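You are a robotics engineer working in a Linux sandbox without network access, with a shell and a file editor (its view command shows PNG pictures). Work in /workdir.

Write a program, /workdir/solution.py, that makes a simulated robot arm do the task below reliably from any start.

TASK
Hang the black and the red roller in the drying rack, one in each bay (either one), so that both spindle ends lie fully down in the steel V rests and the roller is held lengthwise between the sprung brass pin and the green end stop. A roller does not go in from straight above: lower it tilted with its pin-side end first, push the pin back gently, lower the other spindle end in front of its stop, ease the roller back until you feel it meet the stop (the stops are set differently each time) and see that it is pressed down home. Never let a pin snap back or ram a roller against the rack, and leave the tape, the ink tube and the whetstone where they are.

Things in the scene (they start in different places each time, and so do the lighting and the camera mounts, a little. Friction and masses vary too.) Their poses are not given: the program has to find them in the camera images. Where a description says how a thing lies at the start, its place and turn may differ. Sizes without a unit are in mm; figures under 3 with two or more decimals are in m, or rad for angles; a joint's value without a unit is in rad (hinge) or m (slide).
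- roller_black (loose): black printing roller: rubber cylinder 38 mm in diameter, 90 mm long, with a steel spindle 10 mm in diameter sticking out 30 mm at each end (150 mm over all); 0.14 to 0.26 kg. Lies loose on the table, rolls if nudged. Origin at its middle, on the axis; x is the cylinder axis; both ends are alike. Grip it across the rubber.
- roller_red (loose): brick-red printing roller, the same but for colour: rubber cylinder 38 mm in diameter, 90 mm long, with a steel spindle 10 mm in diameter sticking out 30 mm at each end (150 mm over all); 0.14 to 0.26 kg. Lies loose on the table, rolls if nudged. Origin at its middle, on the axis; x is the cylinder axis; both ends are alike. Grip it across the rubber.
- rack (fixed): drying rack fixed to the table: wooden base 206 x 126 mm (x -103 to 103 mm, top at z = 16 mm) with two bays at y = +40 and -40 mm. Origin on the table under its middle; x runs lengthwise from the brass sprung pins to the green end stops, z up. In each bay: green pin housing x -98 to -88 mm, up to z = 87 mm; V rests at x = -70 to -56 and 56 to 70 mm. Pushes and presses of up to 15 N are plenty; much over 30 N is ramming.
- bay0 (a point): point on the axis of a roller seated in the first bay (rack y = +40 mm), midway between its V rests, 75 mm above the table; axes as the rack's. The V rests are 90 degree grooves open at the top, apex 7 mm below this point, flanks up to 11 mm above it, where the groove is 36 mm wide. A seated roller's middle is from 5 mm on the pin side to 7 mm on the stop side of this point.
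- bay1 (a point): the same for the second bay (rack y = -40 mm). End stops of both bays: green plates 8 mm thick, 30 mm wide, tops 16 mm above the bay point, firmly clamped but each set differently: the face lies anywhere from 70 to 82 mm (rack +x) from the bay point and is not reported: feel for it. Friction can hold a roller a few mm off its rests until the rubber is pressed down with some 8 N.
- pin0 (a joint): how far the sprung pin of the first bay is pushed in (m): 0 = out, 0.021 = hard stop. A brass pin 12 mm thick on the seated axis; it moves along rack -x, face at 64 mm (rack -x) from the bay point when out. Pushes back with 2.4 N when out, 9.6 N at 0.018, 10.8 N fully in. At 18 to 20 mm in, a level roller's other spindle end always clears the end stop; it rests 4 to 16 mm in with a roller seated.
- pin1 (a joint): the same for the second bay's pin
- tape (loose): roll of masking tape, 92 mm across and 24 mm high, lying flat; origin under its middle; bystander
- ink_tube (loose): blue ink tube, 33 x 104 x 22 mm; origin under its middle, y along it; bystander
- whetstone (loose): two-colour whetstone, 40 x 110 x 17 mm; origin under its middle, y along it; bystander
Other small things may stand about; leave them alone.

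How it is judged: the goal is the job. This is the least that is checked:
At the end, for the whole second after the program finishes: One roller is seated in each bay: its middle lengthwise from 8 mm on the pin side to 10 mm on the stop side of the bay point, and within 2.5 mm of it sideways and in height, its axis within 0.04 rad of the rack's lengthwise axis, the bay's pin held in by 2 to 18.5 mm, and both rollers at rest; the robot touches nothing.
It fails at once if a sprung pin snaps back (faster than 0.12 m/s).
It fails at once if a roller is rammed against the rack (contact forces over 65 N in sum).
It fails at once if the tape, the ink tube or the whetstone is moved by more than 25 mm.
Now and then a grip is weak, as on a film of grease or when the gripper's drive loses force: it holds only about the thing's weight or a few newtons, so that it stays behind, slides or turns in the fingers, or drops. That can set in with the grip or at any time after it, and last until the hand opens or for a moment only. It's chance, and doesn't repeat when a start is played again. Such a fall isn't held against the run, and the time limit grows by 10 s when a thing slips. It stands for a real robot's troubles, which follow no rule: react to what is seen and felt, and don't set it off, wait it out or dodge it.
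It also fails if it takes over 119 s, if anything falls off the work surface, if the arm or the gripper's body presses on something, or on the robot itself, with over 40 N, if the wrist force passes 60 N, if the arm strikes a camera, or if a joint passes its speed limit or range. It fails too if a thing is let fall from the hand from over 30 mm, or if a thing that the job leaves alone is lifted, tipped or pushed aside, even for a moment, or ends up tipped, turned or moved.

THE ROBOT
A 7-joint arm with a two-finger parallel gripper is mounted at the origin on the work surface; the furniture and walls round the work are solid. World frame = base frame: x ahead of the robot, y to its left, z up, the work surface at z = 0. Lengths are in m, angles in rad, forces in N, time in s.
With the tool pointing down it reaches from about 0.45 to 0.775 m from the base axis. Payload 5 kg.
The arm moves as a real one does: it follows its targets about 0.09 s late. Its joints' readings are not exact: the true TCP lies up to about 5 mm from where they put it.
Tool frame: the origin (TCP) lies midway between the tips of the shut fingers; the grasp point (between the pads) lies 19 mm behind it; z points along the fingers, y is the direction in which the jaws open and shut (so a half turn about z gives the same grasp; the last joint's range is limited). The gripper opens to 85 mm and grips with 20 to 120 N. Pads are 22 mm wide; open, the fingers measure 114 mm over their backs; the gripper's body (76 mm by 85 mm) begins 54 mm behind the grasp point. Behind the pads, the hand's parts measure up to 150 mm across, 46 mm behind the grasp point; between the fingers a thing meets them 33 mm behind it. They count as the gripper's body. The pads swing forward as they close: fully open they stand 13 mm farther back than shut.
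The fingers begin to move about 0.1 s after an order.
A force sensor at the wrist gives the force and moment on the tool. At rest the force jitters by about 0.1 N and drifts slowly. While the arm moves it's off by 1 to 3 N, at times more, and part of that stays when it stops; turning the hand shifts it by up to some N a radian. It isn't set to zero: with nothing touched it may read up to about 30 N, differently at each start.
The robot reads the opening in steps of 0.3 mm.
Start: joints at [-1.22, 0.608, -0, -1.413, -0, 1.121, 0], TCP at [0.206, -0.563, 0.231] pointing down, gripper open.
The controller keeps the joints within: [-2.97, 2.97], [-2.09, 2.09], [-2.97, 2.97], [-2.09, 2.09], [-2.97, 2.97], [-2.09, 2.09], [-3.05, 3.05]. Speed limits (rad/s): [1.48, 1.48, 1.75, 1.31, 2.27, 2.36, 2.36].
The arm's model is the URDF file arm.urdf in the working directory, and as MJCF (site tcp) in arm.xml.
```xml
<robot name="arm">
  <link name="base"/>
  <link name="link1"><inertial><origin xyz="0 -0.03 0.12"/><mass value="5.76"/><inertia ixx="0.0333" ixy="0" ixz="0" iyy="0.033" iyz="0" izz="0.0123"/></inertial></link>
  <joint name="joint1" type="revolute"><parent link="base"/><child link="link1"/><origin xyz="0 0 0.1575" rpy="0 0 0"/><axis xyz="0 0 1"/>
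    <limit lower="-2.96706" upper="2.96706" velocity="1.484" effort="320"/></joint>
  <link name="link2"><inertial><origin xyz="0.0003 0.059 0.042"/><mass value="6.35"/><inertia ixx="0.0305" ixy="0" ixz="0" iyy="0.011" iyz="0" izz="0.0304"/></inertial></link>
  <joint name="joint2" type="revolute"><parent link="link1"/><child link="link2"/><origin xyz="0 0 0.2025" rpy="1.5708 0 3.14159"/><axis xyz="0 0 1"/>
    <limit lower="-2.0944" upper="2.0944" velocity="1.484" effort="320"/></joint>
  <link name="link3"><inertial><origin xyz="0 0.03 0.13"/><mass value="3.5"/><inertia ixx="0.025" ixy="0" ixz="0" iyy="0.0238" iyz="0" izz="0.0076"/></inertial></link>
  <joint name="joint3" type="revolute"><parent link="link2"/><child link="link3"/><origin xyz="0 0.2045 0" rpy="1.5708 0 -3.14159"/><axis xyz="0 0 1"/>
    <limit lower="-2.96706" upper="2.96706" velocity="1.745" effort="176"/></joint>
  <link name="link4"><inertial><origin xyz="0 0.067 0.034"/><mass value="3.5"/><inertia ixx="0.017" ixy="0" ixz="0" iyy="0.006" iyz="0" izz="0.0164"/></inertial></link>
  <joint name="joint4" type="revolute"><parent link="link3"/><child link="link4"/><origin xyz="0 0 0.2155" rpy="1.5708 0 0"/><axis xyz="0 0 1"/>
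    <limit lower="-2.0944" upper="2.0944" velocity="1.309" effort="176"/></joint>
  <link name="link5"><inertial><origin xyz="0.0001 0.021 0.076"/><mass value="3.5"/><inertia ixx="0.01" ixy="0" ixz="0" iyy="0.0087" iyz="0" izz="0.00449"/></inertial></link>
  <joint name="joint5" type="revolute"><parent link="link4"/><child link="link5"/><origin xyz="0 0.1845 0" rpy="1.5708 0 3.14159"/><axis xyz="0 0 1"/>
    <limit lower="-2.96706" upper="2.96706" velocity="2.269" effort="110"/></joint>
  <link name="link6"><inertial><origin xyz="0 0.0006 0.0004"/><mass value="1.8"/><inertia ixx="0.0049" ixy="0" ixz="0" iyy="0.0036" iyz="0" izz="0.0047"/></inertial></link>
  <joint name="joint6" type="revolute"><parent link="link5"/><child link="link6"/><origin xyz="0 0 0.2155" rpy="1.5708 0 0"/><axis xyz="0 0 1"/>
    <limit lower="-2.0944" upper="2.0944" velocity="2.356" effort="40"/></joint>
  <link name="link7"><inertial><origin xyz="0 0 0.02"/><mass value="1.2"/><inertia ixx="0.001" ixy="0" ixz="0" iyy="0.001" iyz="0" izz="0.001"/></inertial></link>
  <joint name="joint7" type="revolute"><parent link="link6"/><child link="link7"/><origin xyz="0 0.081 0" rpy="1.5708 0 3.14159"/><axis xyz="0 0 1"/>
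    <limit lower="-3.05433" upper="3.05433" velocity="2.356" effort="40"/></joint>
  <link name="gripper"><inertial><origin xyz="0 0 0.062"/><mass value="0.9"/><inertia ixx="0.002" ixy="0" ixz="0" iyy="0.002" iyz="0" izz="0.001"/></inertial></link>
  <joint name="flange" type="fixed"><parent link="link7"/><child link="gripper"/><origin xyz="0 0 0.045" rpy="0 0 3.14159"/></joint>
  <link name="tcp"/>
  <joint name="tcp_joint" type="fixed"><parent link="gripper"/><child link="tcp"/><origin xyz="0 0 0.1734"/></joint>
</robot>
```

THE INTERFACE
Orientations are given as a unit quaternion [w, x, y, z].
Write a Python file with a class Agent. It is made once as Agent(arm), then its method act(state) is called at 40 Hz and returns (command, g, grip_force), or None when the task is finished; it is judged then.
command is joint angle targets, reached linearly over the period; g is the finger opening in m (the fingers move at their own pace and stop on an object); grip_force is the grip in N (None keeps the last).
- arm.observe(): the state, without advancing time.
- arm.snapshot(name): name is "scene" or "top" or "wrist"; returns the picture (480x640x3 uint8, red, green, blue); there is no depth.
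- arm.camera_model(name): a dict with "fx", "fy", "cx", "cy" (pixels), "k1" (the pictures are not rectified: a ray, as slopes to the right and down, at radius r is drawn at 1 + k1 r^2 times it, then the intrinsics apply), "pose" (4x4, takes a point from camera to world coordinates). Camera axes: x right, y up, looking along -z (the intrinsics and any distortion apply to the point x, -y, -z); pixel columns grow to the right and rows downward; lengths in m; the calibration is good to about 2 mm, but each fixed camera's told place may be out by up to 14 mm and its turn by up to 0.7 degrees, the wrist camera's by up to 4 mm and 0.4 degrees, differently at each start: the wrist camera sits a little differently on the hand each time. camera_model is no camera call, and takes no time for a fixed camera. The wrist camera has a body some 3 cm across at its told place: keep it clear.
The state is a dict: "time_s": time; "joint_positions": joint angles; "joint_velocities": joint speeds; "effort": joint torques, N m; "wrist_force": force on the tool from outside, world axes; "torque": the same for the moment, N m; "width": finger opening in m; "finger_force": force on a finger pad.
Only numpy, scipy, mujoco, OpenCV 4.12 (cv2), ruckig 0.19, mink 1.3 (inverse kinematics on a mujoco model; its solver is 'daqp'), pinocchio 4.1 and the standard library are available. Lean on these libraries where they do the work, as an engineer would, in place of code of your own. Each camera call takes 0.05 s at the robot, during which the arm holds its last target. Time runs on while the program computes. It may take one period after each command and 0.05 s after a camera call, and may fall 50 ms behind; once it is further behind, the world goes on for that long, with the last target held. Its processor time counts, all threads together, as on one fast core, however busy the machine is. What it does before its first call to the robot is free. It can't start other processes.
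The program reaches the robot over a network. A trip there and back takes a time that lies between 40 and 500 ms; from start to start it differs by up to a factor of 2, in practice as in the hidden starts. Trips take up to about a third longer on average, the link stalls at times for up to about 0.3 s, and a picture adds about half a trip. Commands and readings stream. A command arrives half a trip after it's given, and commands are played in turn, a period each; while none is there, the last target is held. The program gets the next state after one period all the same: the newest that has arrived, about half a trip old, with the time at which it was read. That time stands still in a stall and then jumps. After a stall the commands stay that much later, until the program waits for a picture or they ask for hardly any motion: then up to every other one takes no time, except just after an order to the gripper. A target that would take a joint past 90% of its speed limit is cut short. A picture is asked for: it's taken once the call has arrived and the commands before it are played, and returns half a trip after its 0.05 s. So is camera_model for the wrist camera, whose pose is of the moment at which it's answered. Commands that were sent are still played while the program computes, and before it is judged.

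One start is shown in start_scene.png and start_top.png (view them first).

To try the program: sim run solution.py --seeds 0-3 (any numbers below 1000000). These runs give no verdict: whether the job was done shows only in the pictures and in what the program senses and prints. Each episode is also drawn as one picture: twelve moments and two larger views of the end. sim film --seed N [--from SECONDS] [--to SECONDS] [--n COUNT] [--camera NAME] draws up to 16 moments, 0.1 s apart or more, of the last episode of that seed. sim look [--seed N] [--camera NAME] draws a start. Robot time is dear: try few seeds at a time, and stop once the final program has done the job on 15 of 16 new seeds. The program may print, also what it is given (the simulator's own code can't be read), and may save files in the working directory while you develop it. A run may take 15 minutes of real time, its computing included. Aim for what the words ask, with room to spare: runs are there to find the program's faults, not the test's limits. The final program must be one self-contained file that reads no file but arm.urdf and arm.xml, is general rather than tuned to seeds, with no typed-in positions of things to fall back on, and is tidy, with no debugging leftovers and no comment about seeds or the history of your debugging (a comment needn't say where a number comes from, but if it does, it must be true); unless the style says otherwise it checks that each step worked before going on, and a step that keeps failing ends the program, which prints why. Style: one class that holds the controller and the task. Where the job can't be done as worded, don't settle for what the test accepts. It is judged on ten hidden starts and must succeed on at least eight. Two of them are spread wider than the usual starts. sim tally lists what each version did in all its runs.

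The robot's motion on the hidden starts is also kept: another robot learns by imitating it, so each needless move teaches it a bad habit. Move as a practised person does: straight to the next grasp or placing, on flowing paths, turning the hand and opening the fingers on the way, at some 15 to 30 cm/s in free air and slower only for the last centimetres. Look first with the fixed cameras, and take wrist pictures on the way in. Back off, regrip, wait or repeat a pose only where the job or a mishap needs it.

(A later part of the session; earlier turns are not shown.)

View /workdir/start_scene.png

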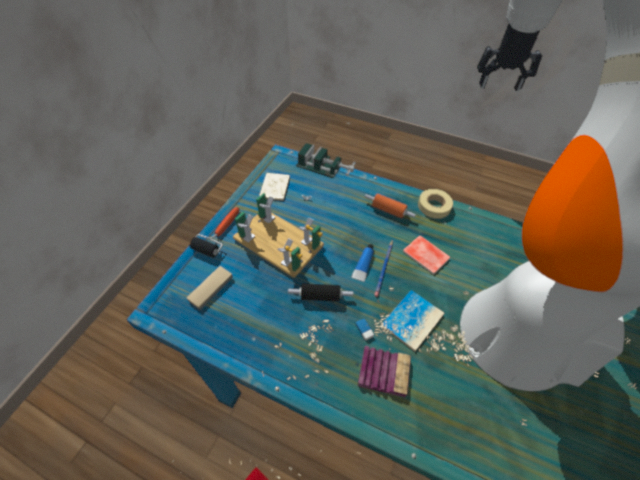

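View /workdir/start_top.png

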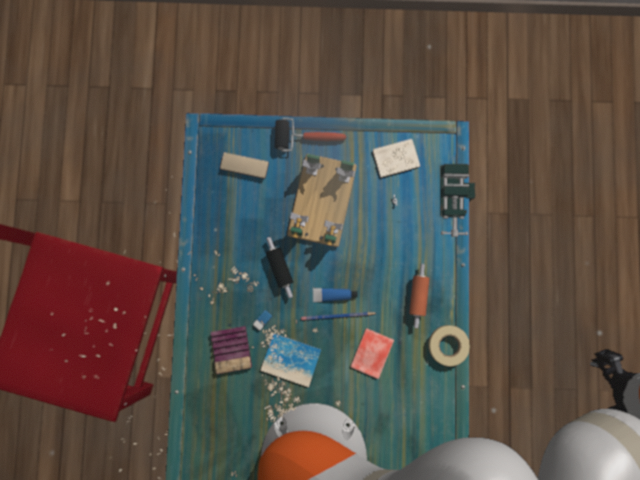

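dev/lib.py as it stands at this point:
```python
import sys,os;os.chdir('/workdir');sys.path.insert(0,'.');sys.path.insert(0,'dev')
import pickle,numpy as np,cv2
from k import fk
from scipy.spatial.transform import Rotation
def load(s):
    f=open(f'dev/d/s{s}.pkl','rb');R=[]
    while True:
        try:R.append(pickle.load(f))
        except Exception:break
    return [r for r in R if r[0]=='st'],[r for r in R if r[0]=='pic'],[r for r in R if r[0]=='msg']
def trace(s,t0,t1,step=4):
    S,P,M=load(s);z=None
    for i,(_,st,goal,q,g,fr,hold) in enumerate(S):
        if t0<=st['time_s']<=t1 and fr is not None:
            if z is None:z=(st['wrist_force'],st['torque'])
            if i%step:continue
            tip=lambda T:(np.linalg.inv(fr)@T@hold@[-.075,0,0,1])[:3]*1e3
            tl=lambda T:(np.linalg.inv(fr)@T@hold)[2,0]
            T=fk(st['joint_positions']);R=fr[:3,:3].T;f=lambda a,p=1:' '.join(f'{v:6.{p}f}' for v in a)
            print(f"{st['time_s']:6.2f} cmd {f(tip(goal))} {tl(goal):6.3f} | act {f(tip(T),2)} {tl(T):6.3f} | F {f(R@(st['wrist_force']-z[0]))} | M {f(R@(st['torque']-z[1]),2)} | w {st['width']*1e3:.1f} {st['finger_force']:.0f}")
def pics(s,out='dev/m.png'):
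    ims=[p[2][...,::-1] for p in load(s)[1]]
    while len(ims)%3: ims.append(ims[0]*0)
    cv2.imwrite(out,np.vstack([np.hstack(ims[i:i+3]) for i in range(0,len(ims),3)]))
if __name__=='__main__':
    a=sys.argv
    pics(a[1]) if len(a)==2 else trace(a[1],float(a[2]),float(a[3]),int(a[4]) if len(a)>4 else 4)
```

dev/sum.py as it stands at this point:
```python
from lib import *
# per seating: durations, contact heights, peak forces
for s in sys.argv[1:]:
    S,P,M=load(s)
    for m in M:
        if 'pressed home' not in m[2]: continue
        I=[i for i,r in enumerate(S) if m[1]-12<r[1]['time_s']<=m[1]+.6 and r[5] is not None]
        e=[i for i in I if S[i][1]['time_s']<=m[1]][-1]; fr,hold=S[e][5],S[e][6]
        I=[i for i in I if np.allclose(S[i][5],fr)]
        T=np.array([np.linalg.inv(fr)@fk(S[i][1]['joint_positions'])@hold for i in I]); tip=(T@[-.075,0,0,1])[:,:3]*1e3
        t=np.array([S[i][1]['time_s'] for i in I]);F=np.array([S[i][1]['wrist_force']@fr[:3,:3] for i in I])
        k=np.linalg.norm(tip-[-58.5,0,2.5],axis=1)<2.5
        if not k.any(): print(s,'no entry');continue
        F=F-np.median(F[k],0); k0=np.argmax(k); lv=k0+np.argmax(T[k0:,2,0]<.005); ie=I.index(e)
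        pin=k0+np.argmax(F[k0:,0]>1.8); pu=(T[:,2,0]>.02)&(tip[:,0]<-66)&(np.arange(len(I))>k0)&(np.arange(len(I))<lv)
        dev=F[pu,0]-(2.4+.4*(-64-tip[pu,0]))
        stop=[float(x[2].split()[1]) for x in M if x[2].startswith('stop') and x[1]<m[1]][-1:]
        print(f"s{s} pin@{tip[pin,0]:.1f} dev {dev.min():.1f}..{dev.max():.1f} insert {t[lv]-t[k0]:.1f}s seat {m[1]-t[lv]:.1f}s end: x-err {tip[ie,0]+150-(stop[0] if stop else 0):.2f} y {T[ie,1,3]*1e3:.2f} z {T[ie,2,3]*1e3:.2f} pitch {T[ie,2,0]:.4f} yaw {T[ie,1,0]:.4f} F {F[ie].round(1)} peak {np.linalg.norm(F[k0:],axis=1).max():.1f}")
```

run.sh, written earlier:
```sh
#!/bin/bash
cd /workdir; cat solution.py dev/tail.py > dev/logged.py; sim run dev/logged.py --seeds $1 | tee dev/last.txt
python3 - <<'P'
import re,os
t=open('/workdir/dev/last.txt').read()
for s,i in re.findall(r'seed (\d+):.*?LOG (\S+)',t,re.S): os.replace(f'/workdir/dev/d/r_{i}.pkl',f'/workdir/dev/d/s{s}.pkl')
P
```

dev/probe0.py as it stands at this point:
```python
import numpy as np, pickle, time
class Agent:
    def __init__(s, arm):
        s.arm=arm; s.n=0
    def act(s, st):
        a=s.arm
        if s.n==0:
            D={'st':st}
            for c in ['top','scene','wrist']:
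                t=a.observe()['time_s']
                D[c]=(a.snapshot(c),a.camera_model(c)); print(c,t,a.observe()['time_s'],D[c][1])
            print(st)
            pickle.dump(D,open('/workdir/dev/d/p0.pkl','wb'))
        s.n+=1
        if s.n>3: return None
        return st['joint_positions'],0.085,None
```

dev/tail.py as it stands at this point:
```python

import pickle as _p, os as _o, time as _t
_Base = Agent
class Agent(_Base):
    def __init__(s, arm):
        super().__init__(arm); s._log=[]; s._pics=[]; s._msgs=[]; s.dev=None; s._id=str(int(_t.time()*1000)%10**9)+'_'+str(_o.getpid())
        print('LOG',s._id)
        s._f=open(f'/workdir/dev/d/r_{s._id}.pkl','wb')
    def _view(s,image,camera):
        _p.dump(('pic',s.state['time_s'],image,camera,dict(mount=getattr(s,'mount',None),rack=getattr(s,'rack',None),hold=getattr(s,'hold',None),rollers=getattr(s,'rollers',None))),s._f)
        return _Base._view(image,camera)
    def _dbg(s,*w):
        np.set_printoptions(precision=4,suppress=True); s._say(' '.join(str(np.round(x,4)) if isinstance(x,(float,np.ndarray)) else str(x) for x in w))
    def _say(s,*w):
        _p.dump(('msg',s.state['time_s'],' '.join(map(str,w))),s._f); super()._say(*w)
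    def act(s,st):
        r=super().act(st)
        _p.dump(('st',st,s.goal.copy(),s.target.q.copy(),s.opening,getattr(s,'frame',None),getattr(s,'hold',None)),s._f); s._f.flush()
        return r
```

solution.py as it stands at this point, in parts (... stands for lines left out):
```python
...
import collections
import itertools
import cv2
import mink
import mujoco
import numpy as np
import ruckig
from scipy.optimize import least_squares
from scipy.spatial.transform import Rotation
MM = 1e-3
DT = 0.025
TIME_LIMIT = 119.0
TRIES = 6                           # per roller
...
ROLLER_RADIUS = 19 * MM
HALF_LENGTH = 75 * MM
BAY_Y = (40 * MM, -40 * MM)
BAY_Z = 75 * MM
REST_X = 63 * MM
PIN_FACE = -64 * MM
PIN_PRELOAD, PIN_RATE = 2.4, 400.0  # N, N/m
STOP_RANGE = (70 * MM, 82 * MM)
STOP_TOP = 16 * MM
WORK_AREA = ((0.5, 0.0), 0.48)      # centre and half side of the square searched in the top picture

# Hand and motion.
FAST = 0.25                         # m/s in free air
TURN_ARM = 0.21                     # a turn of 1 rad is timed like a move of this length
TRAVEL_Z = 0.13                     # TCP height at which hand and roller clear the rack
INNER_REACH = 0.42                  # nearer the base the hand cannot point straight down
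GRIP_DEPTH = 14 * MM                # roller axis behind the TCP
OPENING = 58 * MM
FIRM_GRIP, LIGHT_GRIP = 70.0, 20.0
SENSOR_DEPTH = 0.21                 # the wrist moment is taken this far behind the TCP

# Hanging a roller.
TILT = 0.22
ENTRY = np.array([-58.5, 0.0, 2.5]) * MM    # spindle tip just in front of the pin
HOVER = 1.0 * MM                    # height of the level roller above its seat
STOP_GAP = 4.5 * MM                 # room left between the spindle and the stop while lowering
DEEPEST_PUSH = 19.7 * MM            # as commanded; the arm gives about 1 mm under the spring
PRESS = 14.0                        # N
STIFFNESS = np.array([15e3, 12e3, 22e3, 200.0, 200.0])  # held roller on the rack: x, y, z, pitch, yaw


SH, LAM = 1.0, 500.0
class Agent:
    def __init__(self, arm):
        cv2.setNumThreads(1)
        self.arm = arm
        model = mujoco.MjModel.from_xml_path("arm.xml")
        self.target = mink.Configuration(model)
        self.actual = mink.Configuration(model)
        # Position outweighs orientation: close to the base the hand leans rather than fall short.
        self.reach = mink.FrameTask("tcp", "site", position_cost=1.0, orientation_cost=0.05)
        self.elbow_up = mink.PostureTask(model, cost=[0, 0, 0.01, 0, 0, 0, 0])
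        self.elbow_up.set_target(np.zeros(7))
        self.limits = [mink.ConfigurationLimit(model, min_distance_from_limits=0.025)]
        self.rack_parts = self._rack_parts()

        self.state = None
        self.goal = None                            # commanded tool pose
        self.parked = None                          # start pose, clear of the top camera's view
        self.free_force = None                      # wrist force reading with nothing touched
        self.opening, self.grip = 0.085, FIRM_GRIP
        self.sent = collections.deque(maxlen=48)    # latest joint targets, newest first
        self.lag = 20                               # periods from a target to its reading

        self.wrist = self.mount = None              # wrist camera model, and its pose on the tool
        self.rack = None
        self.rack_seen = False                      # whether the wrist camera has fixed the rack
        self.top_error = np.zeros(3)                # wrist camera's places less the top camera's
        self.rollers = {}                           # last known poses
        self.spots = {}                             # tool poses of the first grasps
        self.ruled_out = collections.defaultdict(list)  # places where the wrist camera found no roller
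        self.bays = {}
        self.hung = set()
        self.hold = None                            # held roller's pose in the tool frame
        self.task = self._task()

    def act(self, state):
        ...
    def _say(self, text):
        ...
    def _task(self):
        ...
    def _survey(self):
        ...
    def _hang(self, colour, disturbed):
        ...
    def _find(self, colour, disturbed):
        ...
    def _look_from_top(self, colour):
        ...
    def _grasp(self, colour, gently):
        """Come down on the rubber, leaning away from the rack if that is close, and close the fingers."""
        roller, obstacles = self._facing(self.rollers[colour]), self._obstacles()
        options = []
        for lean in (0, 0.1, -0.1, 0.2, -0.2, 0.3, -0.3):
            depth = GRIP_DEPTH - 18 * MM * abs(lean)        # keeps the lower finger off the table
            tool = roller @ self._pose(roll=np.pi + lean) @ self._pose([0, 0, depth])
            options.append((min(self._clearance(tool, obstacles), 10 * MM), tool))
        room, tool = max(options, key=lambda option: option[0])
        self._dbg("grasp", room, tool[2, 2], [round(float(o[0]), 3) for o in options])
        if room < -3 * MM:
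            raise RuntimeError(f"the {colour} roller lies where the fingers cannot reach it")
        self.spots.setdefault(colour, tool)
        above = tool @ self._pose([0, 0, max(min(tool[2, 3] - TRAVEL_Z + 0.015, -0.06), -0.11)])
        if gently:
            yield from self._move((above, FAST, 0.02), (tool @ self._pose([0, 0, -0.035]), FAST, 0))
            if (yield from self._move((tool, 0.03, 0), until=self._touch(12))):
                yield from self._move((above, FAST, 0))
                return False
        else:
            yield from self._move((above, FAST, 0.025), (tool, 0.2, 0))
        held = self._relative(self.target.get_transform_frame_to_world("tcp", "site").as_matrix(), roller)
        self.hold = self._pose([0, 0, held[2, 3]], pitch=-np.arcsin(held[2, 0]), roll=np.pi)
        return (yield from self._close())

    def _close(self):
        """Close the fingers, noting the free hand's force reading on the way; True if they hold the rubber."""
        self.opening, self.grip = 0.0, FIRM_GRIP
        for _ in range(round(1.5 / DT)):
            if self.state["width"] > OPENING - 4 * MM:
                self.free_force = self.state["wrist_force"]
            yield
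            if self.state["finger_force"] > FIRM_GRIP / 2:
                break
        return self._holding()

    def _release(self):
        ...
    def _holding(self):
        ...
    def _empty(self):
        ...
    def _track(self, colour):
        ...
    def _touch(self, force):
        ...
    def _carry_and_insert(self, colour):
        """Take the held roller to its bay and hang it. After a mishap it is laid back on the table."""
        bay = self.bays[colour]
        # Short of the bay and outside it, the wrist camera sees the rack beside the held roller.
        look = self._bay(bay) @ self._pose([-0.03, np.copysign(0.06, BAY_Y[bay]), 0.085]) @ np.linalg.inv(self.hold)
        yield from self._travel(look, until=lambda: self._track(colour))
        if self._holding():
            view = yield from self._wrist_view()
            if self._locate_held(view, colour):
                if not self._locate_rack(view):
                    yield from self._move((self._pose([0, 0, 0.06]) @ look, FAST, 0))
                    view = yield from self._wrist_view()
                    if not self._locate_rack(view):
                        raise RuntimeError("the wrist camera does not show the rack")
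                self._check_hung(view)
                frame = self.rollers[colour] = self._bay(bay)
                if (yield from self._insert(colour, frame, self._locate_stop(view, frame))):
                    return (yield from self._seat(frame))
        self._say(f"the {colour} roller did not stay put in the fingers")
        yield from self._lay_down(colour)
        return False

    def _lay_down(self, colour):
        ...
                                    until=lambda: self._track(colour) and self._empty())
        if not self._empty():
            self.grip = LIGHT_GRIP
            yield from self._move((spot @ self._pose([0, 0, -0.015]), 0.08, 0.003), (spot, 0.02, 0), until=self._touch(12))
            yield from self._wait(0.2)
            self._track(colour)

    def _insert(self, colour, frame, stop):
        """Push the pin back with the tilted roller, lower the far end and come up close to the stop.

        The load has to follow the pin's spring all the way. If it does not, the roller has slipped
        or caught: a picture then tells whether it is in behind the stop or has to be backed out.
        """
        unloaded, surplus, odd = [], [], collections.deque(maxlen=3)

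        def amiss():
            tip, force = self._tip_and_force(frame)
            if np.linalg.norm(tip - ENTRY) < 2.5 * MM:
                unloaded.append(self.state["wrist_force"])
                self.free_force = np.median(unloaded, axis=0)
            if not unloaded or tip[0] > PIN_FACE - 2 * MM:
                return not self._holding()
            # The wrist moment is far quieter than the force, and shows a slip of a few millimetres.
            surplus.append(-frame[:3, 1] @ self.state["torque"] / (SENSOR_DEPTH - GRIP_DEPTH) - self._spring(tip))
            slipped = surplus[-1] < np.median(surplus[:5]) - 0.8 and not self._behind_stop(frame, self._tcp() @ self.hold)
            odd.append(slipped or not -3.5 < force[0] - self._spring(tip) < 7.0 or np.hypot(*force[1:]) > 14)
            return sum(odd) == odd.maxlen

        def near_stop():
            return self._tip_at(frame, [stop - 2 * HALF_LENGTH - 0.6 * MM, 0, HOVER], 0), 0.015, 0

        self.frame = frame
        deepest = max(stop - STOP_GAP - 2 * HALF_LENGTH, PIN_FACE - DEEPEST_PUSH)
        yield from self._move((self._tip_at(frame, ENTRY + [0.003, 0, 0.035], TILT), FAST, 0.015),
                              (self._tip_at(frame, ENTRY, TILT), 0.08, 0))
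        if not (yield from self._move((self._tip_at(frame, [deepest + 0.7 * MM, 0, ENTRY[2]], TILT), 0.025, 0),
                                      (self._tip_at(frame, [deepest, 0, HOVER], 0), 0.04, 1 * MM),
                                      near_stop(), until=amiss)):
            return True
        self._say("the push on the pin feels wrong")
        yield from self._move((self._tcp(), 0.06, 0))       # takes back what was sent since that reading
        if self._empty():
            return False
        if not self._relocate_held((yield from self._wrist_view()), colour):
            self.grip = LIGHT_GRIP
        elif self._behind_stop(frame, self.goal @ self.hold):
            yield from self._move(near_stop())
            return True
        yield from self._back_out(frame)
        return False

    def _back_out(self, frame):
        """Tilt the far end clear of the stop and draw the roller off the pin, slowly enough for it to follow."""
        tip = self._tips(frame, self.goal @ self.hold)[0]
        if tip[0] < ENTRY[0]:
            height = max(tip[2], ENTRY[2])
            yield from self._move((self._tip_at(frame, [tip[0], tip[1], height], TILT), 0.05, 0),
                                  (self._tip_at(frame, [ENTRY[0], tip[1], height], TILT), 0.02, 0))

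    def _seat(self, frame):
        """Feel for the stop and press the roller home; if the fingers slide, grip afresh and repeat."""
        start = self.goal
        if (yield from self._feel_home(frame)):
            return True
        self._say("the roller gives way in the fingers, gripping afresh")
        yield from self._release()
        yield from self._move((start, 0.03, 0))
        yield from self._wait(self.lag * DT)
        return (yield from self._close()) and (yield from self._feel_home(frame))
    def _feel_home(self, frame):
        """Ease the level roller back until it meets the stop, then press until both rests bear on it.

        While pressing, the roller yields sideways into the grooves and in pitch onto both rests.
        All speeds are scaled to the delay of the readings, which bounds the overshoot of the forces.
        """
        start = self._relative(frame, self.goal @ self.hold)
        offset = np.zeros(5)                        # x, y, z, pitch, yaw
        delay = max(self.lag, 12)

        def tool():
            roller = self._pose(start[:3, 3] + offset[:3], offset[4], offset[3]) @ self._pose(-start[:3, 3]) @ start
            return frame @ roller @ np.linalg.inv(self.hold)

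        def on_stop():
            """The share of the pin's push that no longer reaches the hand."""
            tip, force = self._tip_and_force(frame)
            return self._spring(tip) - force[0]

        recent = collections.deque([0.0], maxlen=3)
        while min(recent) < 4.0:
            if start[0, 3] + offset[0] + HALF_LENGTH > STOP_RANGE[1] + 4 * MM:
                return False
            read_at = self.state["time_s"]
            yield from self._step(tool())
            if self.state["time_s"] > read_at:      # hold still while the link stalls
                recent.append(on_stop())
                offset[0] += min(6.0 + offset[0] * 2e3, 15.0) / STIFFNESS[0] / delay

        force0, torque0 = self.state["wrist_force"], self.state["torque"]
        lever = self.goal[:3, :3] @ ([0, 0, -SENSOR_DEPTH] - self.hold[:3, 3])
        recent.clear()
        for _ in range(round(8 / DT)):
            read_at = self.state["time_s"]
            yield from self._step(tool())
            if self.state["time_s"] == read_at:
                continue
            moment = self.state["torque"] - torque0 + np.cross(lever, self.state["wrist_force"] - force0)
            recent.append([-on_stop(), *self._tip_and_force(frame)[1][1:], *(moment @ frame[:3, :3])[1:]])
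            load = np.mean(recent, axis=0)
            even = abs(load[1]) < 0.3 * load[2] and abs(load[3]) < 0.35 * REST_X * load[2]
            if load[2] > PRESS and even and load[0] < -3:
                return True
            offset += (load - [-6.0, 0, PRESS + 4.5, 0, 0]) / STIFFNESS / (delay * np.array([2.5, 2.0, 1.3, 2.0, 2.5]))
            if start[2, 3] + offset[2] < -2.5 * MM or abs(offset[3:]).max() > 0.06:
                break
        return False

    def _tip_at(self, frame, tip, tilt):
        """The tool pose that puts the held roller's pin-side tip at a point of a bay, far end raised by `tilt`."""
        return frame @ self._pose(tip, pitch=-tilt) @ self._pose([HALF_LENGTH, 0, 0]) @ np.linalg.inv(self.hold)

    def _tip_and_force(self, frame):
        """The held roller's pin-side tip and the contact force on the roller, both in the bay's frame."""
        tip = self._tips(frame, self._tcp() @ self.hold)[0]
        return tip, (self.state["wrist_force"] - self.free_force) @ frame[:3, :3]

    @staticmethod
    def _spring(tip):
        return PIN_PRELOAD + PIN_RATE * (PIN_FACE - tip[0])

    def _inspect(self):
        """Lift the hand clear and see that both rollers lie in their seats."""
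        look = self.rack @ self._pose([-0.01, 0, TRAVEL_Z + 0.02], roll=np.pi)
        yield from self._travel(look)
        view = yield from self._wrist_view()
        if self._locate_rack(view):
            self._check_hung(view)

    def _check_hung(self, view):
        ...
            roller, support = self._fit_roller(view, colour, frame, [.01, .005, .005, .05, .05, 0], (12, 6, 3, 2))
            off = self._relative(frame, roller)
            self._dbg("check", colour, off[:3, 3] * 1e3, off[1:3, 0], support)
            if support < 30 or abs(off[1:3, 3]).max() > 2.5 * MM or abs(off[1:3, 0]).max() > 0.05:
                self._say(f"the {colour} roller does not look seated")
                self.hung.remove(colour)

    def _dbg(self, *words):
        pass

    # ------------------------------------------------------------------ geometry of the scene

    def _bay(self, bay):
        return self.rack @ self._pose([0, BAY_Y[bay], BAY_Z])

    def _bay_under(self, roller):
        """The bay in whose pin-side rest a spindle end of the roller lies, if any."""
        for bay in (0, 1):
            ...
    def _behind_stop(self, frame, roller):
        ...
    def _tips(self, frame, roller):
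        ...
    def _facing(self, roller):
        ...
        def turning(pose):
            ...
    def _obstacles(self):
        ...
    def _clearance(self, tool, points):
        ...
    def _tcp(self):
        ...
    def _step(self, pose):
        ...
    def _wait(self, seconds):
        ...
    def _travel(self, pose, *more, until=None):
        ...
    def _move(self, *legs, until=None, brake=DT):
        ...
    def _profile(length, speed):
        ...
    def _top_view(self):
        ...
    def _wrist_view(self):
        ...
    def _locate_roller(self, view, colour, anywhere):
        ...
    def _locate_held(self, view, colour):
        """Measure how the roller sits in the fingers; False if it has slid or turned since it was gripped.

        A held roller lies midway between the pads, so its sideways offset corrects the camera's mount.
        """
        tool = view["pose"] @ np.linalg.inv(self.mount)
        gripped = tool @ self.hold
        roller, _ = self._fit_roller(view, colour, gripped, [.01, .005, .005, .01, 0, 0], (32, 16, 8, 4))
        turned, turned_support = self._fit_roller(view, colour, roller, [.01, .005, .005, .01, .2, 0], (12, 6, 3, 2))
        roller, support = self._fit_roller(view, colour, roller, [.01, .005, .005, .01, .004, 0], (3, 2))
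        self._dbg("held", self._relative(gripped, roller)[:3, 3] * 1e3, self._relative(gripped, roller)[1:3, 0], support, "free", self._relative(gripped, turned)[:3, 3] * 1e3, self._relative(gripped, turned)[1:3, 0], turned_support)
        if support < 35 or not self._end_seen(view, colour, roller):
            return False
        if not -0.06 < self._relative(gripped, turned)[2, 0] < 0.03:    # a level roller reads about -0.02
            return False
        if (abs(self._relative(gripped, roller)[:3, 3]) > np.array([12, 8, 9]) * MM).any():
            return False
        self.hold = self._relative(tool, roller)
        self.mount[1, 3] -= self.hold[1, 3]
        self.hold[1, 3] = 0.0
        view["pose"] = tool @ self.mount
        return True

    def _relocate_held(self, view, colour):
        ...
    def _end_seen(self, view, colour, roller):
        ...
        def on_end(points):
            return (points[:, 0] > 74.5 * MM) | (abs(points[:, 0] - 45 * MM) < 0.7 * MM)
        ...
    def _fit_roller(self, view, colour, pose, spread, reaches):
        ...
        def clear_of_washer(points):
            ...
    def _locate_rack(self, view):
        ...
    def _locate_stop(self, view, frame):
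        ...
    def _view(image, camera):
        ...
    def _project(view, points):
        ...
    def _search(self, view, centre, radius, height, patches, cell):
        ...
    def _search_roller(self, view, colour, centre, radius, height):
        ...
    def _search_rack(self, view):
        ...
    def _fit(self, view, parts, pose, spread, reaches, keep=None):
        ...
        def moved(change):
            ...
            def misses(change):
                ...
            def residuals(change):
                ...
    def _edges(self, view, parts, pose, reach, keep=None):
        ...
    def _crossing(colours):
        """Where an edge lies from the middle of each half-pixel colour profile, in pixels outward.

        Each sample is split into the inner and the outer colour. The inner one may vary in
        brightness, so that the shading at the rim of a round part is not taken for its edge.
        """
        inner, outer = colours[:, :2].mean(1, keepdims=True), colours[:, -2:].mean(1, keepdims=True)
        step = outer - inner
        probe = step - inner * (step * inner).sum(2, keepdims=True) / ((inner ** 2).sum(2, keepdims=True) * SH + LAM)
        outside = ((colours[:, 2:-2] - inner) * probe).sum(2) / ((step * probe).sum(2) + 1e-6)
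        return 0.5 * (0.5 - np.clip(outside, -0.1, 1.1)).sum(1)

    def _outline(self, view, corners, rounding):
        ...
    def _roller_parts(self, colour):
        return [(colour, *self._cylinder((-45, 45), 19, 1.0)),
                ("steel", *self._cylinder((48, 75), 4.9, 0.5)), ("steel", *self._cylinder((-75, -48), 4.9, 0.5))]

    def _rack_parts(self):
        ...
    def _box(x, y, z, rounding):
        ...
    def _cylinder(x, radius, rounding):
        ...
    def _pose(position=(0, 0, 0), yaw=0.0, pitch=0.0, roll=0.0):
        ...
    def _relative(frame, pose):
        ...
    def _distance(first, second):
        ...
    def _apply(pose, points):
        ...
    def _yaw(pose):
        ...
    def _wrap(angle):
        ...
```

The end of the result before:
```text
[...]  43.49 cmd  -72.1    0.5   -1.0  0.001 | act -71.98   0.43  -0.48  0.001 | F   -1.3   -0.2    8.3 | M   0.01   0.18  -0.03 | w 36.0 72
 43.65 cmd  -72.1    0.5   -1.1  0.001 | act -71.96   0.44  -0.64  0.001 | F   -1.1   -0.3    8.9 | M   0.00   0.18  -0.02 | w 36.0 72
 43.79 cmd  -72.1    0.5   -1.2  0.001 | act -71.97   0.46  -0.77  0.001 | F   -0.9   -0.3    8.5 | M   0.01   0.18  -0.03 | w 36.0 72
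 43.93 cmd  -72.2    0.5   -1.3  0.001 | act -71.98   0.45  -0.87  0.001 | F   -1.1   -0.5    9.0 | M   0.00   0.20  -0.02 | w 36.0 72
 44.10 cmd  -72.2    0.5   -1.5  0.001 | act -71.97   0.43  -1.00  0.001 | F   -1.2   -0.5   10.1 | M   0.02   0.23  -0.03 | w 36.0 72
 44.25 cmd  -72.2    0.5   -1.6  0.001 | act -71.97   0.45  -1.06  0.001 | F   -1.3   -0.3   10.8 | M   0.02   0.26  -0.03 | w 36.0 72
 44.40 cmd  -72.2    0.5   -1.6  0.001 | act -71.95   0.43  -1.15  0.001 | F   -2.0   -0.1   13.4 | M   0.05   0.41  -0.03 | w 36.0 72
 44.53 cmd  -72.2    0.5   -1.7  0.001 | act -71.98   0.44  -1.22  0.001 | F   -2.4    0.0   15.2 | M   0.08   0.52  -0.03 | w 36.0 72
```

```bash
cd /workdir; sed -i '/^print(.outward/,$d' dev/cal3.py; cat >> dev/cal3.py <<'E'
for R,r,rd,L in ((19,5,2,45),(19,5,3,45),(19,4.9,2,45),(18.95,5,2,45),(18.95,4.95,1,44.5)):
  a._roller_parts=lambda c:[(c,*a._cylinder((-L,L),R,rd)),('steel',*a._cylinder((48,75),r,.5)),('steel',*a._cylinder((-75,-48),r,.5))]
  print(R,r,rd,L)
  for c0 in ('black','red'):
    o=[split(v,c,T,[.01,.01,.01,.1,.1,0]) for v,c,T in TB if c==c0]; print(' table',c0,len(o),np.nanmean(o,0).round(2),np.nanstd(o,0).round(2))
    H=[(e['v'],a._fit_roller(e['v'],c0,e['held'][1],[.01,.005,.005,.01,0,0],(16,8,4))[0]) for e in D if e['held'] and e['held'][0]==c0]
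    o=[split(v,c0,T,[.01,.01,.01,.1,0,0]) for v,T in H]; print(' held',c0,len(o),np.nanmean(o,0).round(2),np.nanstd(o,0).round(2))
    o=np.array([split(v,c0,T,[.01,.01,.01,.1,.2,0])[-1] for v,T in H]); print('   free pitch',o.round(1))
E
python3 dev/cal3.py 2>/dev/null; python3 - <<'E'
import sys;sys.path.insert(0,'/workdir/dev')
from lib import *
P=load(6)[1]; Q=load(11)[1]
a=P[2][2][110:240,190:330,::-1]; b=Q[5][2][110:240,190:330,::-1]
cv2.imwrite('dev/m.png',cv2.resize(np.hstack([a,b]),None,fx=6,fy=6,interpolation=cv2.INTER_CUBIC))
E
```

View /workdir/dev/m.png

```text
19 5 2 45
 table black 13 [-0.09  0.08  0.07  0.07 -0.56] [0.05 0.07 0.05 0.07 1.29]
 held black 14 [-0.02 -0.19  0.01  0.19  0.  ] [0.02 0.07 0.16 0.15 0.  ]
   free pitch [-3.  -2.8 -2.6 -1.6 -2.2 -2.6 -2.3 -2.9 -1.1 -0.5 -2.4 -3.  -3.3 -2. ]
 table red 13 [-0.07  0.03  0.09  0.07 -0.47] [0.04 0.06 0.04 0.08 0.76]
 held red 13 [-0.02 -0.14  0.    0.15 -0.  ] [0.02 0.05 0.1  0.08 0.  ]
   free pitch [-2.1 -1.  -0.9 -2.1 -0.7 -1.2 -2.5 -2.  -1.7 -2.6 -0.4 -1.1 -1.4]
19 5 3 45
 table black 13 [-0.12  0.2   0.06  0.07 -0.14] [0.04 0.15 0.05 0.05 1.18]
 held black 14 [-0.   -0.1   0.02  0.03  0.  ] [0.02 0.05 0.15 0.03 0.  ]
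   free pitch [-2.1 -1.6 -1.7 -0.5 -1.2 -1.2 -1.1 -1.8 -0.  -0.  -1.1 -1.6 -2.3 -1.1]
 table red 13 [-0.11  0.16  0.08  0.03  0.08] [0.04 0.1  0.05 0.06 0.87]
 held red 13 [ 0.01 -0.03  0.01  0.   -0.  ] [0.01 0.04 0.1  0.03 0.  ]
   free pitch [-1.4  0.6  0.3 -1.3  0.1 -0.1 -1.5 -1.1  0.  -1.9  1.1  0.1 -0. ]
19 4.9 2 45
 table black 13 [-0.1   0.07  0.16  0.08 -0.59] [0.05 0.07 0.05 0.06 1.37]
 held black 14 [-0.04 -0.14  0.11  0.17  0.  ] [0.02 0.05 0.16 0.12 0.  ]
   free pitch [-1.7 -1.7 -2.1 -0.6 -2.  -0.3 -1.2 -2.2 -1.5 -0.6 -0.8 -1.6 -2.4 -1.3]
 table red 13 [-0.07  0.02  0.19  0.09 -0.53] [0.04 0.06 0.04 0.07 0.71]
 held red 13 [-0.04 -0.13  0.11  0.14  0.  ] [0.01 0.05 0.1  0.07 0.  ]
   free pitch [-1.   0.1 -0.2 -1.6 -0.  -1.4 -1.5 -0.8 -0.2 -1.8  0.3 -0.7 -0.3]
18.95 5 2 45
 table black 13 [-0.06  0.05  0.06  0.04 -0.57] [0.05 0.08 0.05 0.06 1.14]
 held black 14 [-0.01 -0.15 -0.    0.14  0.  ] [0.01 0.06 0.16 0.12 0.  ]
   free pitch [-2.9 -2.5 -2.4 -1.5 -2.  -2.6 -2.1 -2.7 -0.8 -0.5 -2.2 -2.4 -3.1 -1.7]
 table red 13 [-0.04 -0.01  0.09  0.04 -0.21] [0.04 0.06 0.04 0.06 0.75]
 held red 13 [-0.01 -0.1  -0.01  0.1  -0.  ] [0.02 0.04 0.1  0.06 0.  ]
   free pitch [-2.  -0.8 -0.7 -1.9 -0.6 -1.  -2.4 -1.8 -1.5 -2.5  0.  -0.8 -1.1]
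18.95 4.95 1 44.5
 table black 13 [-0.08  0.17  0.09  0.   -0.43] [0.04 0.14 0.05 0.07 0.91]
 held black 14 [-0.   -0.04  0.06  0.04  0.  ] [0.02 0.04 0.15 0.05 0.  ]
   free pitch [-1.2 -1.5 -1.1  0.4 -0.6 -0.  -0.  -1.1  0.5 -0.3  0.2 -0.6 -1.6 -0.3]
 table red 13 [-0.07  0.13  0.13  0.01  0.37] [0.04 0.05 0.04 0.05 0.8 ]
 held red 13 [ 0.    0.01  0.06 -0.    0.  ] [0.01 0.04 0.12 0.03 0.  ]
   free pitch [-0.   1.   0.5 -0.4  0.6  0.6 -0.2  0.3  0.  -0.7  1.6  0.6  0.5]
```

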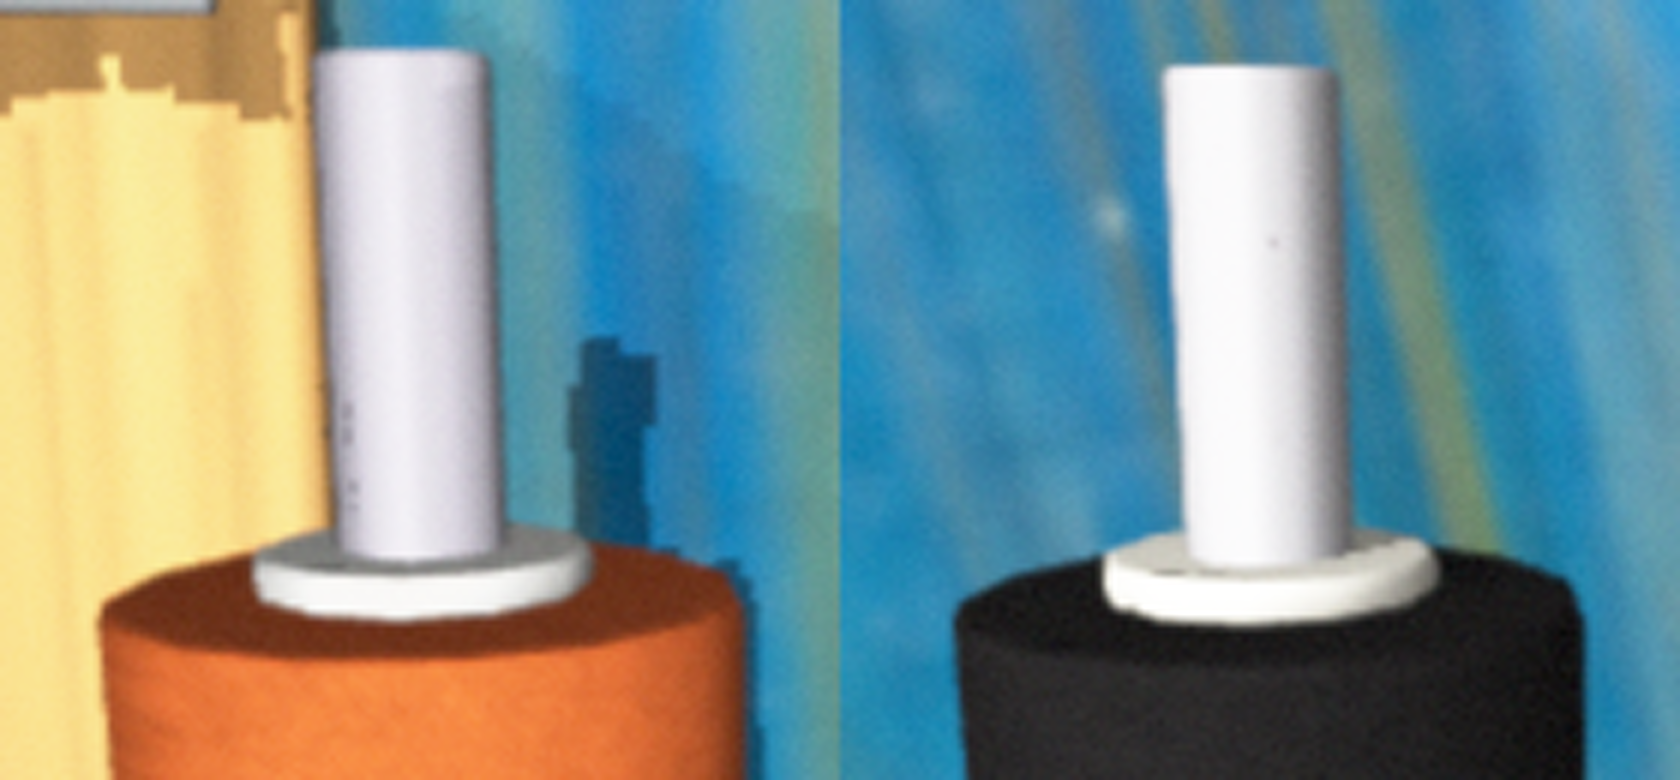

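```bash
cd /workdir; python3 - <<'E'
s=open('solution.py').read()
def rep(a,b):
    global s
    assert s.count(a)==1,(s.count(a),a); s=s.replace(a,b)
rep("SH, LAM = 1.0, 500.0\n","")
rep(" * SH + LAM)"," + 500.0)")
rep("self._cylinder((-45, 45), 19, 1.0)","self._cylinder((-44.7, 44.7), 18.95, 1.7)")
s=s.replace("4.9, 0.5)","4.95, 0.5)")
rep("(abs(points[:, 0] - 45 * MM) < 0.7 * MM)","(abs(points[:, 0] - 45 * MM) < 1.2 * MM)")
rep('''        if not -0.06 < self._relative(gripped, turned)[2, 0] < 0.03:    # a level roller reads about -0.02
''','''        if abs(self._relative(gripped, turned)[2, 0]) > 0.04:
''')
rep("min_distance_from_limits=0.025","min_distance_from_limits=0.015")
# pre-tilted grip
rep('''        options = []
        for lean in (0, 0.1, -0.1, 0.2, -0.2, 0.3, -0.3):
            depth = GRIP_DEPTH - 18 * MM * abs(lean)        # keeps the lower finger off the table
            tool = roller @ self._pose(roll=np.pi + lean) @ self._pose([0, 0, depth])
''','''        # Tilting draws the wrist inward. For a bay near the base, part of the tilt is put into the grip.
        spare = np.linalg.norm(self._bay(self.bays[colour])[:2, 3]) - 0.02 - INNER_REACH
        slant = np.clip(TILT - spare / WRIST_LENGTH, 0, TILT)
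        options = []
        for lean in (0, 0.1, -0.1, 0.2, -0.2, 0.3, -0.3):
            depth = GRIP_DEPTH - 18 * MM * abs(lean) - 5 * MM * slant   # keeps the pads' corners off the table
            tool = roller @ self._pose(pitch=slant, roll=np.pi + lean) @ self._pose([0, 0, depth])
''')
rep("GRIP_DEPTH = 14","WRIST_LENGTH = 0.3                  # from the wrist's centre to the TCP\nGRIP_DEPTH = 14")
rep('''        look = self._bay(bay) @ self._pose([-0.03, np.copysign(0.06, BAY_Y[bay]), 0.085]) @ np.linalg.inv(self.hold)
''','''        short = 0.03 - 0.12 * abs(self.hold[2, 0])
        look = self._bay(bay) @ self._pose([-short, np.copysign(0.06, BAY_Y[bay]), 0.085]) @ np.linalg.inv(self.hold)
''')
rep('''                self._check_hung(view)
                frame''','''                self.free_torque = self.state["torque"]
                self._check_hung(view)
                frame''')
rep('''                self.free_force = self.state["wrist_force"]
''','''                self.free_force, self.free_torque = self.state["wrist_force"], self.state["torque"]
''')
rep("noting the free hand's force reading","noting the free hand's readings")
rep("        self.free_force = None                      # wrist force reading with nothing touched","        self.free_force = self.free_torque = None   # wrist readings with nothing touched")
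a=s.index("    def _insert(");b=s.index("    def _back_out")
s=s[:a]+'''    def _insert(self, colour, frame, stop):
        """Push the pin back with the tilted roller, lower the far end and come up close to the stop.

        The load has to follow the pin's spring all the way. If it does not, the roller has slipped
        or caught: a picture then tells whether to carry on or to back it out.
        """
        unloaded, odd = [], collections.deque(maxlen=3)

        def amiss():
            tip, force = self._tip_and_force(frame)
            if np.linalg.norm(tip - ENTRY) < 2.5 * MM and first:
                unloaded.append([self.state["wrist_force"], self.state["torque"]])
                self.free_force = np.median(unloaded, axis=0)[0]
            if not unloaded or tip[0] > PIN_FACE - 3 * MM:
                return not self._holding()
            if self._behind_stop(frame, self._tcp() @ self.hold):
                odd.append(not -7 < force[0] - self._spring(tip) < 7 or np.hypot(*force[1:]) > 18)
            else:
                # The wrist moment is far quieter than the force, and shows a slip of a few millimetres.
                moment = (self.state["torque"] - np.median(unloaded, axis=0)[1]) @ frame[:3, 1]
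                surplus = -moment / (SENSOR_DEPTH - GRIP_DEPTH) - self._spring(tip)
                self._dbg2(surplus)
                odd.append(not -0.6 < surplus < 7 or np.hypot(*force[1:]) > 12)
            return sum(odd) == odd.maxlen

        def near_stop():
            return self._tip_at(frame, [stop - 2 * HALF_LENGTH - 0.6 * MM, 0, HOVER], 0), 0.015, 0

        self.frame = frame
        deepest = max(stop - STOP_GAP - 2 * HALF_LENGTH, PIN_FACE - DEEPEST_PUSH)
        gripped = self.hold
        yield from self._move((self._tip_at(frame, ENTRY + [0.003, 0, 0.035], TILT), FAST, 0.015),
                              (self._tip_at(frame, ENTRY, TILT), 0.08, 0))
        for first in (True, False):
            odd.clear()
            if not (yield from self._move((self._tip_at(frame, [deepest + 0.7 * MM, 0, ENTRY[2]], TILT), 0.022, 0),
                                          (self._tip_at(frame, [deepest, 0, HOVER], 0), 0.04, 1 * MM),
                                          near_stop(), until=amiss)):
                return True
            self._say("the push on the pin feels wrong")
            yield from self._move((self._tcp(), 0.06, 0))   # takes back what was sent since that reading
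            if self._empty():
                return False
            if not self._relocate_held((yield from self._wrist_view()), colour):
                self.grip = LIGHT_GRIP
                break
            if self._behind_stop(frame, self.goal @ self.hold):
                yield from self._move(near_stop())
                return True
            slip = self._relative(gripped, self.hold)
            if np.linalg.norm(slip[:3, 3]) > 6 * MM or abs(slip[2, 0]) > 0.03:
                break
            self.hold[:3, :3] = gripped[:3, :3]
        yield from self._back_out(frame)
        return False

'''+s[b:]
a=s.index('''        force0, torque0 =''');b=s.index("    def _tip_at")
s=s[:a]+'''        force0, torque0 = self.state["wrist_force"], self.state["torque"]
        lever = self.goal[:3, :3] @ ([0, 0, -SENSOR_DEPTH] - self.hold[:3, 3]) @ frame[:3, :3]

        def load():
            """Forces along x, y, z and moments in pitch and yaw about the roller's middle."""
            moment = (self.state["torque"] - self.free_torque) @ frame[:3, :3]
            sideways = moment[0] / lever[2]
            added = (self.state["torque"] - torque0) @ frame[:3, :3] + np.cross(
                lever, (self.state["wrist_force"] - force0) @ frame[:3, :3])
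            return [-on_stop(), sideways, self._tip_and_force(frame)[1][2], added[1], moment[2] + lever[0] * sideways]

        recent.clear()
        slack = 1.0                                 # N of side force allowed at each rest
        for _ in range(round(10 / DT)):
            read_at = self.state["time_s"]
            yield from self._step(tool())
            if self.state["time_s"] == read_at:
                continue
            recent.append(load())
            along, sideways, press, pitch, yaw = now = np.mean(recent, axis=0)
            if press > PRESS and along < -3:
                if abs(sideways) + abs(yaw) / REST_X < 2 * slack and abs(pitch) / REST_X < 0.35 * press * slack:
                    self._dbg("seated", now, offset * 1e3, slack)
                    return True
                slack += 0.4 * DT
            offset += (now - [-6.0, 0, PRESS + 4.0, 0, 0]) / STIFFNESS / (delay * np.array([2.5, 1.5, 1.3, 2.0, 1.5]))
            if offset[2] < min(-2.5 * MM, -2.5 * MM - start[2, 3]) or abs(offset[3:]).max() > 0.06:
                break
        return False

'''+s[b:]
rep("[15e3, 12e3, 22e3, 200.0, 200.0]","[15e3, 9e3, 22e3, 200.0, 100.0]")
rep("HOVER = 1.0","HOVER = 1.2")
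rep("    def _dbg(self, *words):\n        pass\n","    def _dbg(self, *words):\n        pass\n\n    def _dbg2(self, *words):\n        pass\n")
open('solution.py','w').write(s)
t=open('dev/tail.py').read()
t=t.replace("    def _say(s,*w):","""    def _dbg2(s,v): s.__dict__.setdefault('_sp',[]).append(v)
    def _feel_home(s,f):
        if getattr(s,'_sp',None): s._dbg('surplus',min(s._sp),max(s._sp)); s._sp=[]
        return (yield from super()._feel_home(f))
    def _say(s,*w):""",1)
open('dev/tail.py','w').write(t)
E
dev/run.sh 6,11,12,13 >/dev/null; grep -v -e "s: rack" -e "s: stop" -e drawn -e LOG -e printed -e "s: grasp" -e "s: roller" dev/last.txt | cut -c1-200;  python3 dev/sum.py 6 11 12 13
```

```text
seed 6: ran (43.55 s, 1.46 s of it while the program computed)
  peaks (forces smoothed over 0.04 s; joint_speed as a share of its limit): {'wrist_N': 17.83, 'joint_speed': 0.62}
      6.8 s: held [ 0.9339 -1.2949 -0.125 ] [0.0011 0.0007] 95 free [ 0.9338 -1.2783 -0.1302] [0.0001 0.0057] 94
     11.5 s: surplus 0.7983 1.4581
     14.2 s: seated [-7.3197  0.1385 14.0206 -0.0681  0.0056] [ 0.8656  0.2959 -1.0119 -0.2316  3.3869] 1.0
     14.2 s: the red roller is pressed home in bay 1
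     19.0 s: the black roller did not stay put in the fingers
     20.4 s: anywhere [0.4756 0.1127 0.0203] [0.652  0.7582 0.    ] 112.7
     21.1 s: anywhere [0.476  0.1128 0.0201] [0.6527 0.7576 0.    ] 115.0
     25.3 s: the black roller did not stay put in the fingers
     26.6 s: anywhere [0.4758 0.1123 0.0202] [0.6519 0.7583 0.    ] 115.0
     27.2 s: anywhere [0.4761 0.1125 0.0201] [0.6525 0.7578 0.    ] 115.0
     32.9 s: held [ 1.3432  0.1298 -1.0433] [ 0.0024 -0.0024] 105 free [ 1.3596  0.0682 -0.8845] [ 0.005  -0.0131] 105
     32.9 s: check red [-3.5296 -0.3799  0.5737] [-0.0051 -0.0125] 103
     37.4 s: surplus 0.3695 1.2558
     40.4 s: seated [-9.27    0.48   14.2755 -0.2526 -0.0248] [ 0.6027 -0.1068 -1.9047 -1.72    0.5086] 1.0
     40.4 s: the black roller is pressed home in bay 0
     42.1 s: check black [ 1.7628 -0.5112  0.5615] [ 0.0026 -0.016 ] 91
     42.1 s: check red [-3.2329 -0.1108  0.9391] [ 0.0016 -0.021 ] 89
     42.1 s: both rollers are seated
seed 11: ran (29.83 s, 0.53 s of it while the program computed)
  peaks (forces smoothed over 0.04 s; joint_speed as a share of its limit): {'wrist_N': 15.89, 'joint_speed': 0.5}
      6.7 s: held [ 0.5384 -1.1222 -2.2984] [0.0017 0.001 ] 93 free [ 0.5587 -1.0863 -2.3027] [-0.     0.011] 96
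     11.3 s: surplus 0.8754 1.3686
     12.9 s: seated [-8.6578  1.0039 16.8168 -0.0068  0.0656] [ 1.1372  0.4152 -0.4715 -0.0159  3.1281] 1.07
     12.9 s: the red roller is pressed home in bay 1
     19.9 s: held [ 0.1801  0.0257 -3.0999] [ 0.0013 -0.0018] 99 free [ 0.2251 -0.0649 -2.8483] [ 0.0042 -0.0134] 102
     19.9 s: check red [-1.6474 -1.5346 -0.126 ] [-0.0149 -0.0285] 99
     24.3 s: surplus 0.6138 0.8505
     26.8 s: seated [-8.3274  0.4166 14.3522 -0.1131 -0.0132] [ 0.5012  0.0223 -2.1885 -1.221   0.2778] 1.0
     26.8 s: the black roller is pressed home in bay 0
     28.4 s: check black [ 2.2618 -0.2255 -1.4061] [ 0.0095 -0.0384] 84
     28.4 s: check red [-1.8027 -0.6744 -0.2433] [-0.0026 -0.0357] 87
     28.4 s: both rollers are seated
seed 12: ran (33.03 s, 0.52 s of it while the program computed)
  peaks (forces smoothed over 0.04 s; joint_speed as a share of its limit): {'wrist_N': 16.43, 'joint_speed': 0.64}
      8.2 s: held [-0.2945  0.2429 -0.8902] [ 0.0047 -0.    ] 93 free [-0.2946  0.2411 -0.8876] [ 0.0047 -0.0001] 93
     12.6 s: surplus 0.6755 1.4907
     15.7 s: seated [-9.138   0.3016 14.2967 -0.0404 -0.0048] [ 1.0219 -0.1743 -1.5025 -0.346   0.8441] 1.0
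     15.7 s: the black roller is pressed home in bay 1
     22.2 s: held [-0.6215 -0.0135 -1.2789] [ 0.0048 -0.0004] 95 free [-0.6228 -0.019  -1.263 ] [ 0.0051 -0.0018] 95
     22.2 s: check black [ 2.8677 -0.8143  0.7071] [-0.0078 -0.0086] 109
     26.5 s: surplus 0.341 1.1438
     29.8 s: seated [-8.8035  0.3889 14.2924 -0.0067 -0.0184] [ 0.3723 -0.0597 -2.0549 -0.493   0.0814] 1.0
     29.8 s: the red roller is pressed home in bay 0
     31.5 s: check black [ 3.004  -0.6168  0.6357] [-0.0041 -0.0161] 87
     31.5 s: check red [ 6.7231 -0.225   0.2698] [ 0.0064 -0.0229] 88
     31.5 s: both rollers are seated
seed 13: ran (41.89 s, 1.57 s of it while the program computed)
  peaks (forces smoothed over 0.04 s; joint_speed as a share of its limit): {'wrist_N': 18.71, 'joint_speed': 0.38}
      6.3 s: held [-0.3991 -2.1223 -0.464 ] [-0.0007  0.0007] 68 free [-0.3759 -2.0789 -0.5429] [-0.0024  0.0089] 68
     10.9 s: surplus 0.5853 1.3215
     11.8 s: seated [-7.9333  1.0008 17.7798 -0.0307  0.0797] [ 0.0123  0.3757 -0.2469 -0.0842  3.0359] 1.16
     11.8 s: the black roller is pressed home in bay 1
     17.5 s: held [-0.2709  0.1121 -1.5804] [-0.0005  0.0014] 94 free [-0.2729  0.137  -1.6911] [-0.0015  0.0067] 94
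     17.5 s: check black [-4.3158 -0.4178  0.4998] [-0.0008 -0.0161] 60
     21.5 s: surplus 0.2842 1.002
     24.5 s: seated [-9.7685  0.6032 14.2927 -0.1725 -0.0155] [ 0.3108  0.009  -1.9662 -1.5982  0.0324] 1.0
     24.5 s: the red roller is pressed home in bay 0
     26.0 s: check black [-4.6958 -0.7082 -3.3239] [ 0.001  -0.0284] 85
     26.0 s: the black roller does not look seated
     26.0 s: check red [ 7.0944 -0.8168  0.9068] [ 0.0015 -0.0063] 91
     27.1 s: anywhere [ 0.5651 -0.0388  0.0754] [ 0.9946 -0.1031 -0.0098] 93
     27.7 s: anywhere [ 0.5652 -0.0387  0.0754] [ 0.9946 -0.1033 -0.0098] 93
     31.5 s: seated [-12.7355   1.7095  18.1828   0.0184   0.0268] [-0.2409  1.2788 -0.3402  0.0592  0.0412] 1.1
     31.5 s: the black roller is pressed home in bay 1
     33.0 s: check black [-4.6692 -0.7794 -3.0581] [ 0.0022 -0.0183] 84
     33.0 s: the black roller does not look seated
     33.0 s: check red [ 7.0633 -0.7702  1.0056] [ 0.0014 -0.0044] 99
     34.1 s: anywhere [ 0.5651 -0.0388  0.0754] [ 0.9945 -0.1042 -0.0105] 93
     34.7 s: anywhere [ 0.5652 -0.0388  0.0755] [ 0.9945 -0.1046 -0.0073] 94
     38.8 s: seated [-11.9787   2.2247  16.7931   0.0531   0.0051] [-0.2662  1.156  -0.2854  0.1086  0.2266] 1.18
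     38.8 s: the black roller is pressed home in bay 1
     40.4 s: check black [-4.6824 -0.7579 -2.4139] [ 0.0018 -0.0146] 84
     40.4 s: check red [ 7.0936 -0.7499  0.9639] [ 0.0026 -0.0074] 97
     40.4 s: both rollers are seated
4 run
s6 pin@-63.8 dev -0.7..1.4 insert 2.9s seat 2.9s end: x-err 0.78 y 0.31 z 0.74 pitch 0.0013 yaw 0.0034 F [ 0.6 -0.3 14.5] peak 16.6
s6 pin@-64.4 dev -1.3..0.7 insert 2.7s seat 3.3s end: x-err 0.25 y -0.09 z -0.23 pitch 0.0017 yaw 0.0006 F [-3.1  0.2 14.7] peak 17.8
s11 pin@-63.0 dev -1.1..1.4 insert 2.8s seat 1.9s end: x-err 0.78 y 0.39 z 1.10 pitch 0.0004 yaw 0.0026 F [-1.4  1.1 17. ] peak 18.0
s11 pin@-63.6 dev -0.8..1.0 insert 2.6s seat 2.7s end: x-err -0.03 y 0.09 z -0.61 pitch 0.0009 yaw 0.0004 F [-2.4 -0.  14.5] peak 18.0
s12 pin@-63.7 dev -1.0..0.8 insert 2.6s seat 3.3s end: x-err 0.57 y -0.14 z 0.17 pitch 0.0004 yaw 0.0009 F [-3.8  0.7 14.4] peak 17.6
s12 pin@-64.2 dev -1.1..0.8 insert 2.4s seat 3.5s end: x-err -0.18 y -0.00 z -0.41 pitch 0.0004 yaw 0.0002 F [-4.4  0.4 14.3] peak 16.8
s13 pin@-64.0 dev -0.7..1.0 insert 2.8s seat 1.0s end: x-err 0.02 y 0.41 z 1.51 pitch 0.0014 yaw 0.0026 F [ 0.9  1.  17.9] peak 18.3
s13 pin@-64.3 dev -1.0..0.9 insert 2.3s seat 3.1s end: x-err -0.37 y 0.07 z -0.41 pitch 0.0008 yaw 0.0002 F [-5.7  0.2 14.6] peak 17.1
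13 no entry
13 no entry
```

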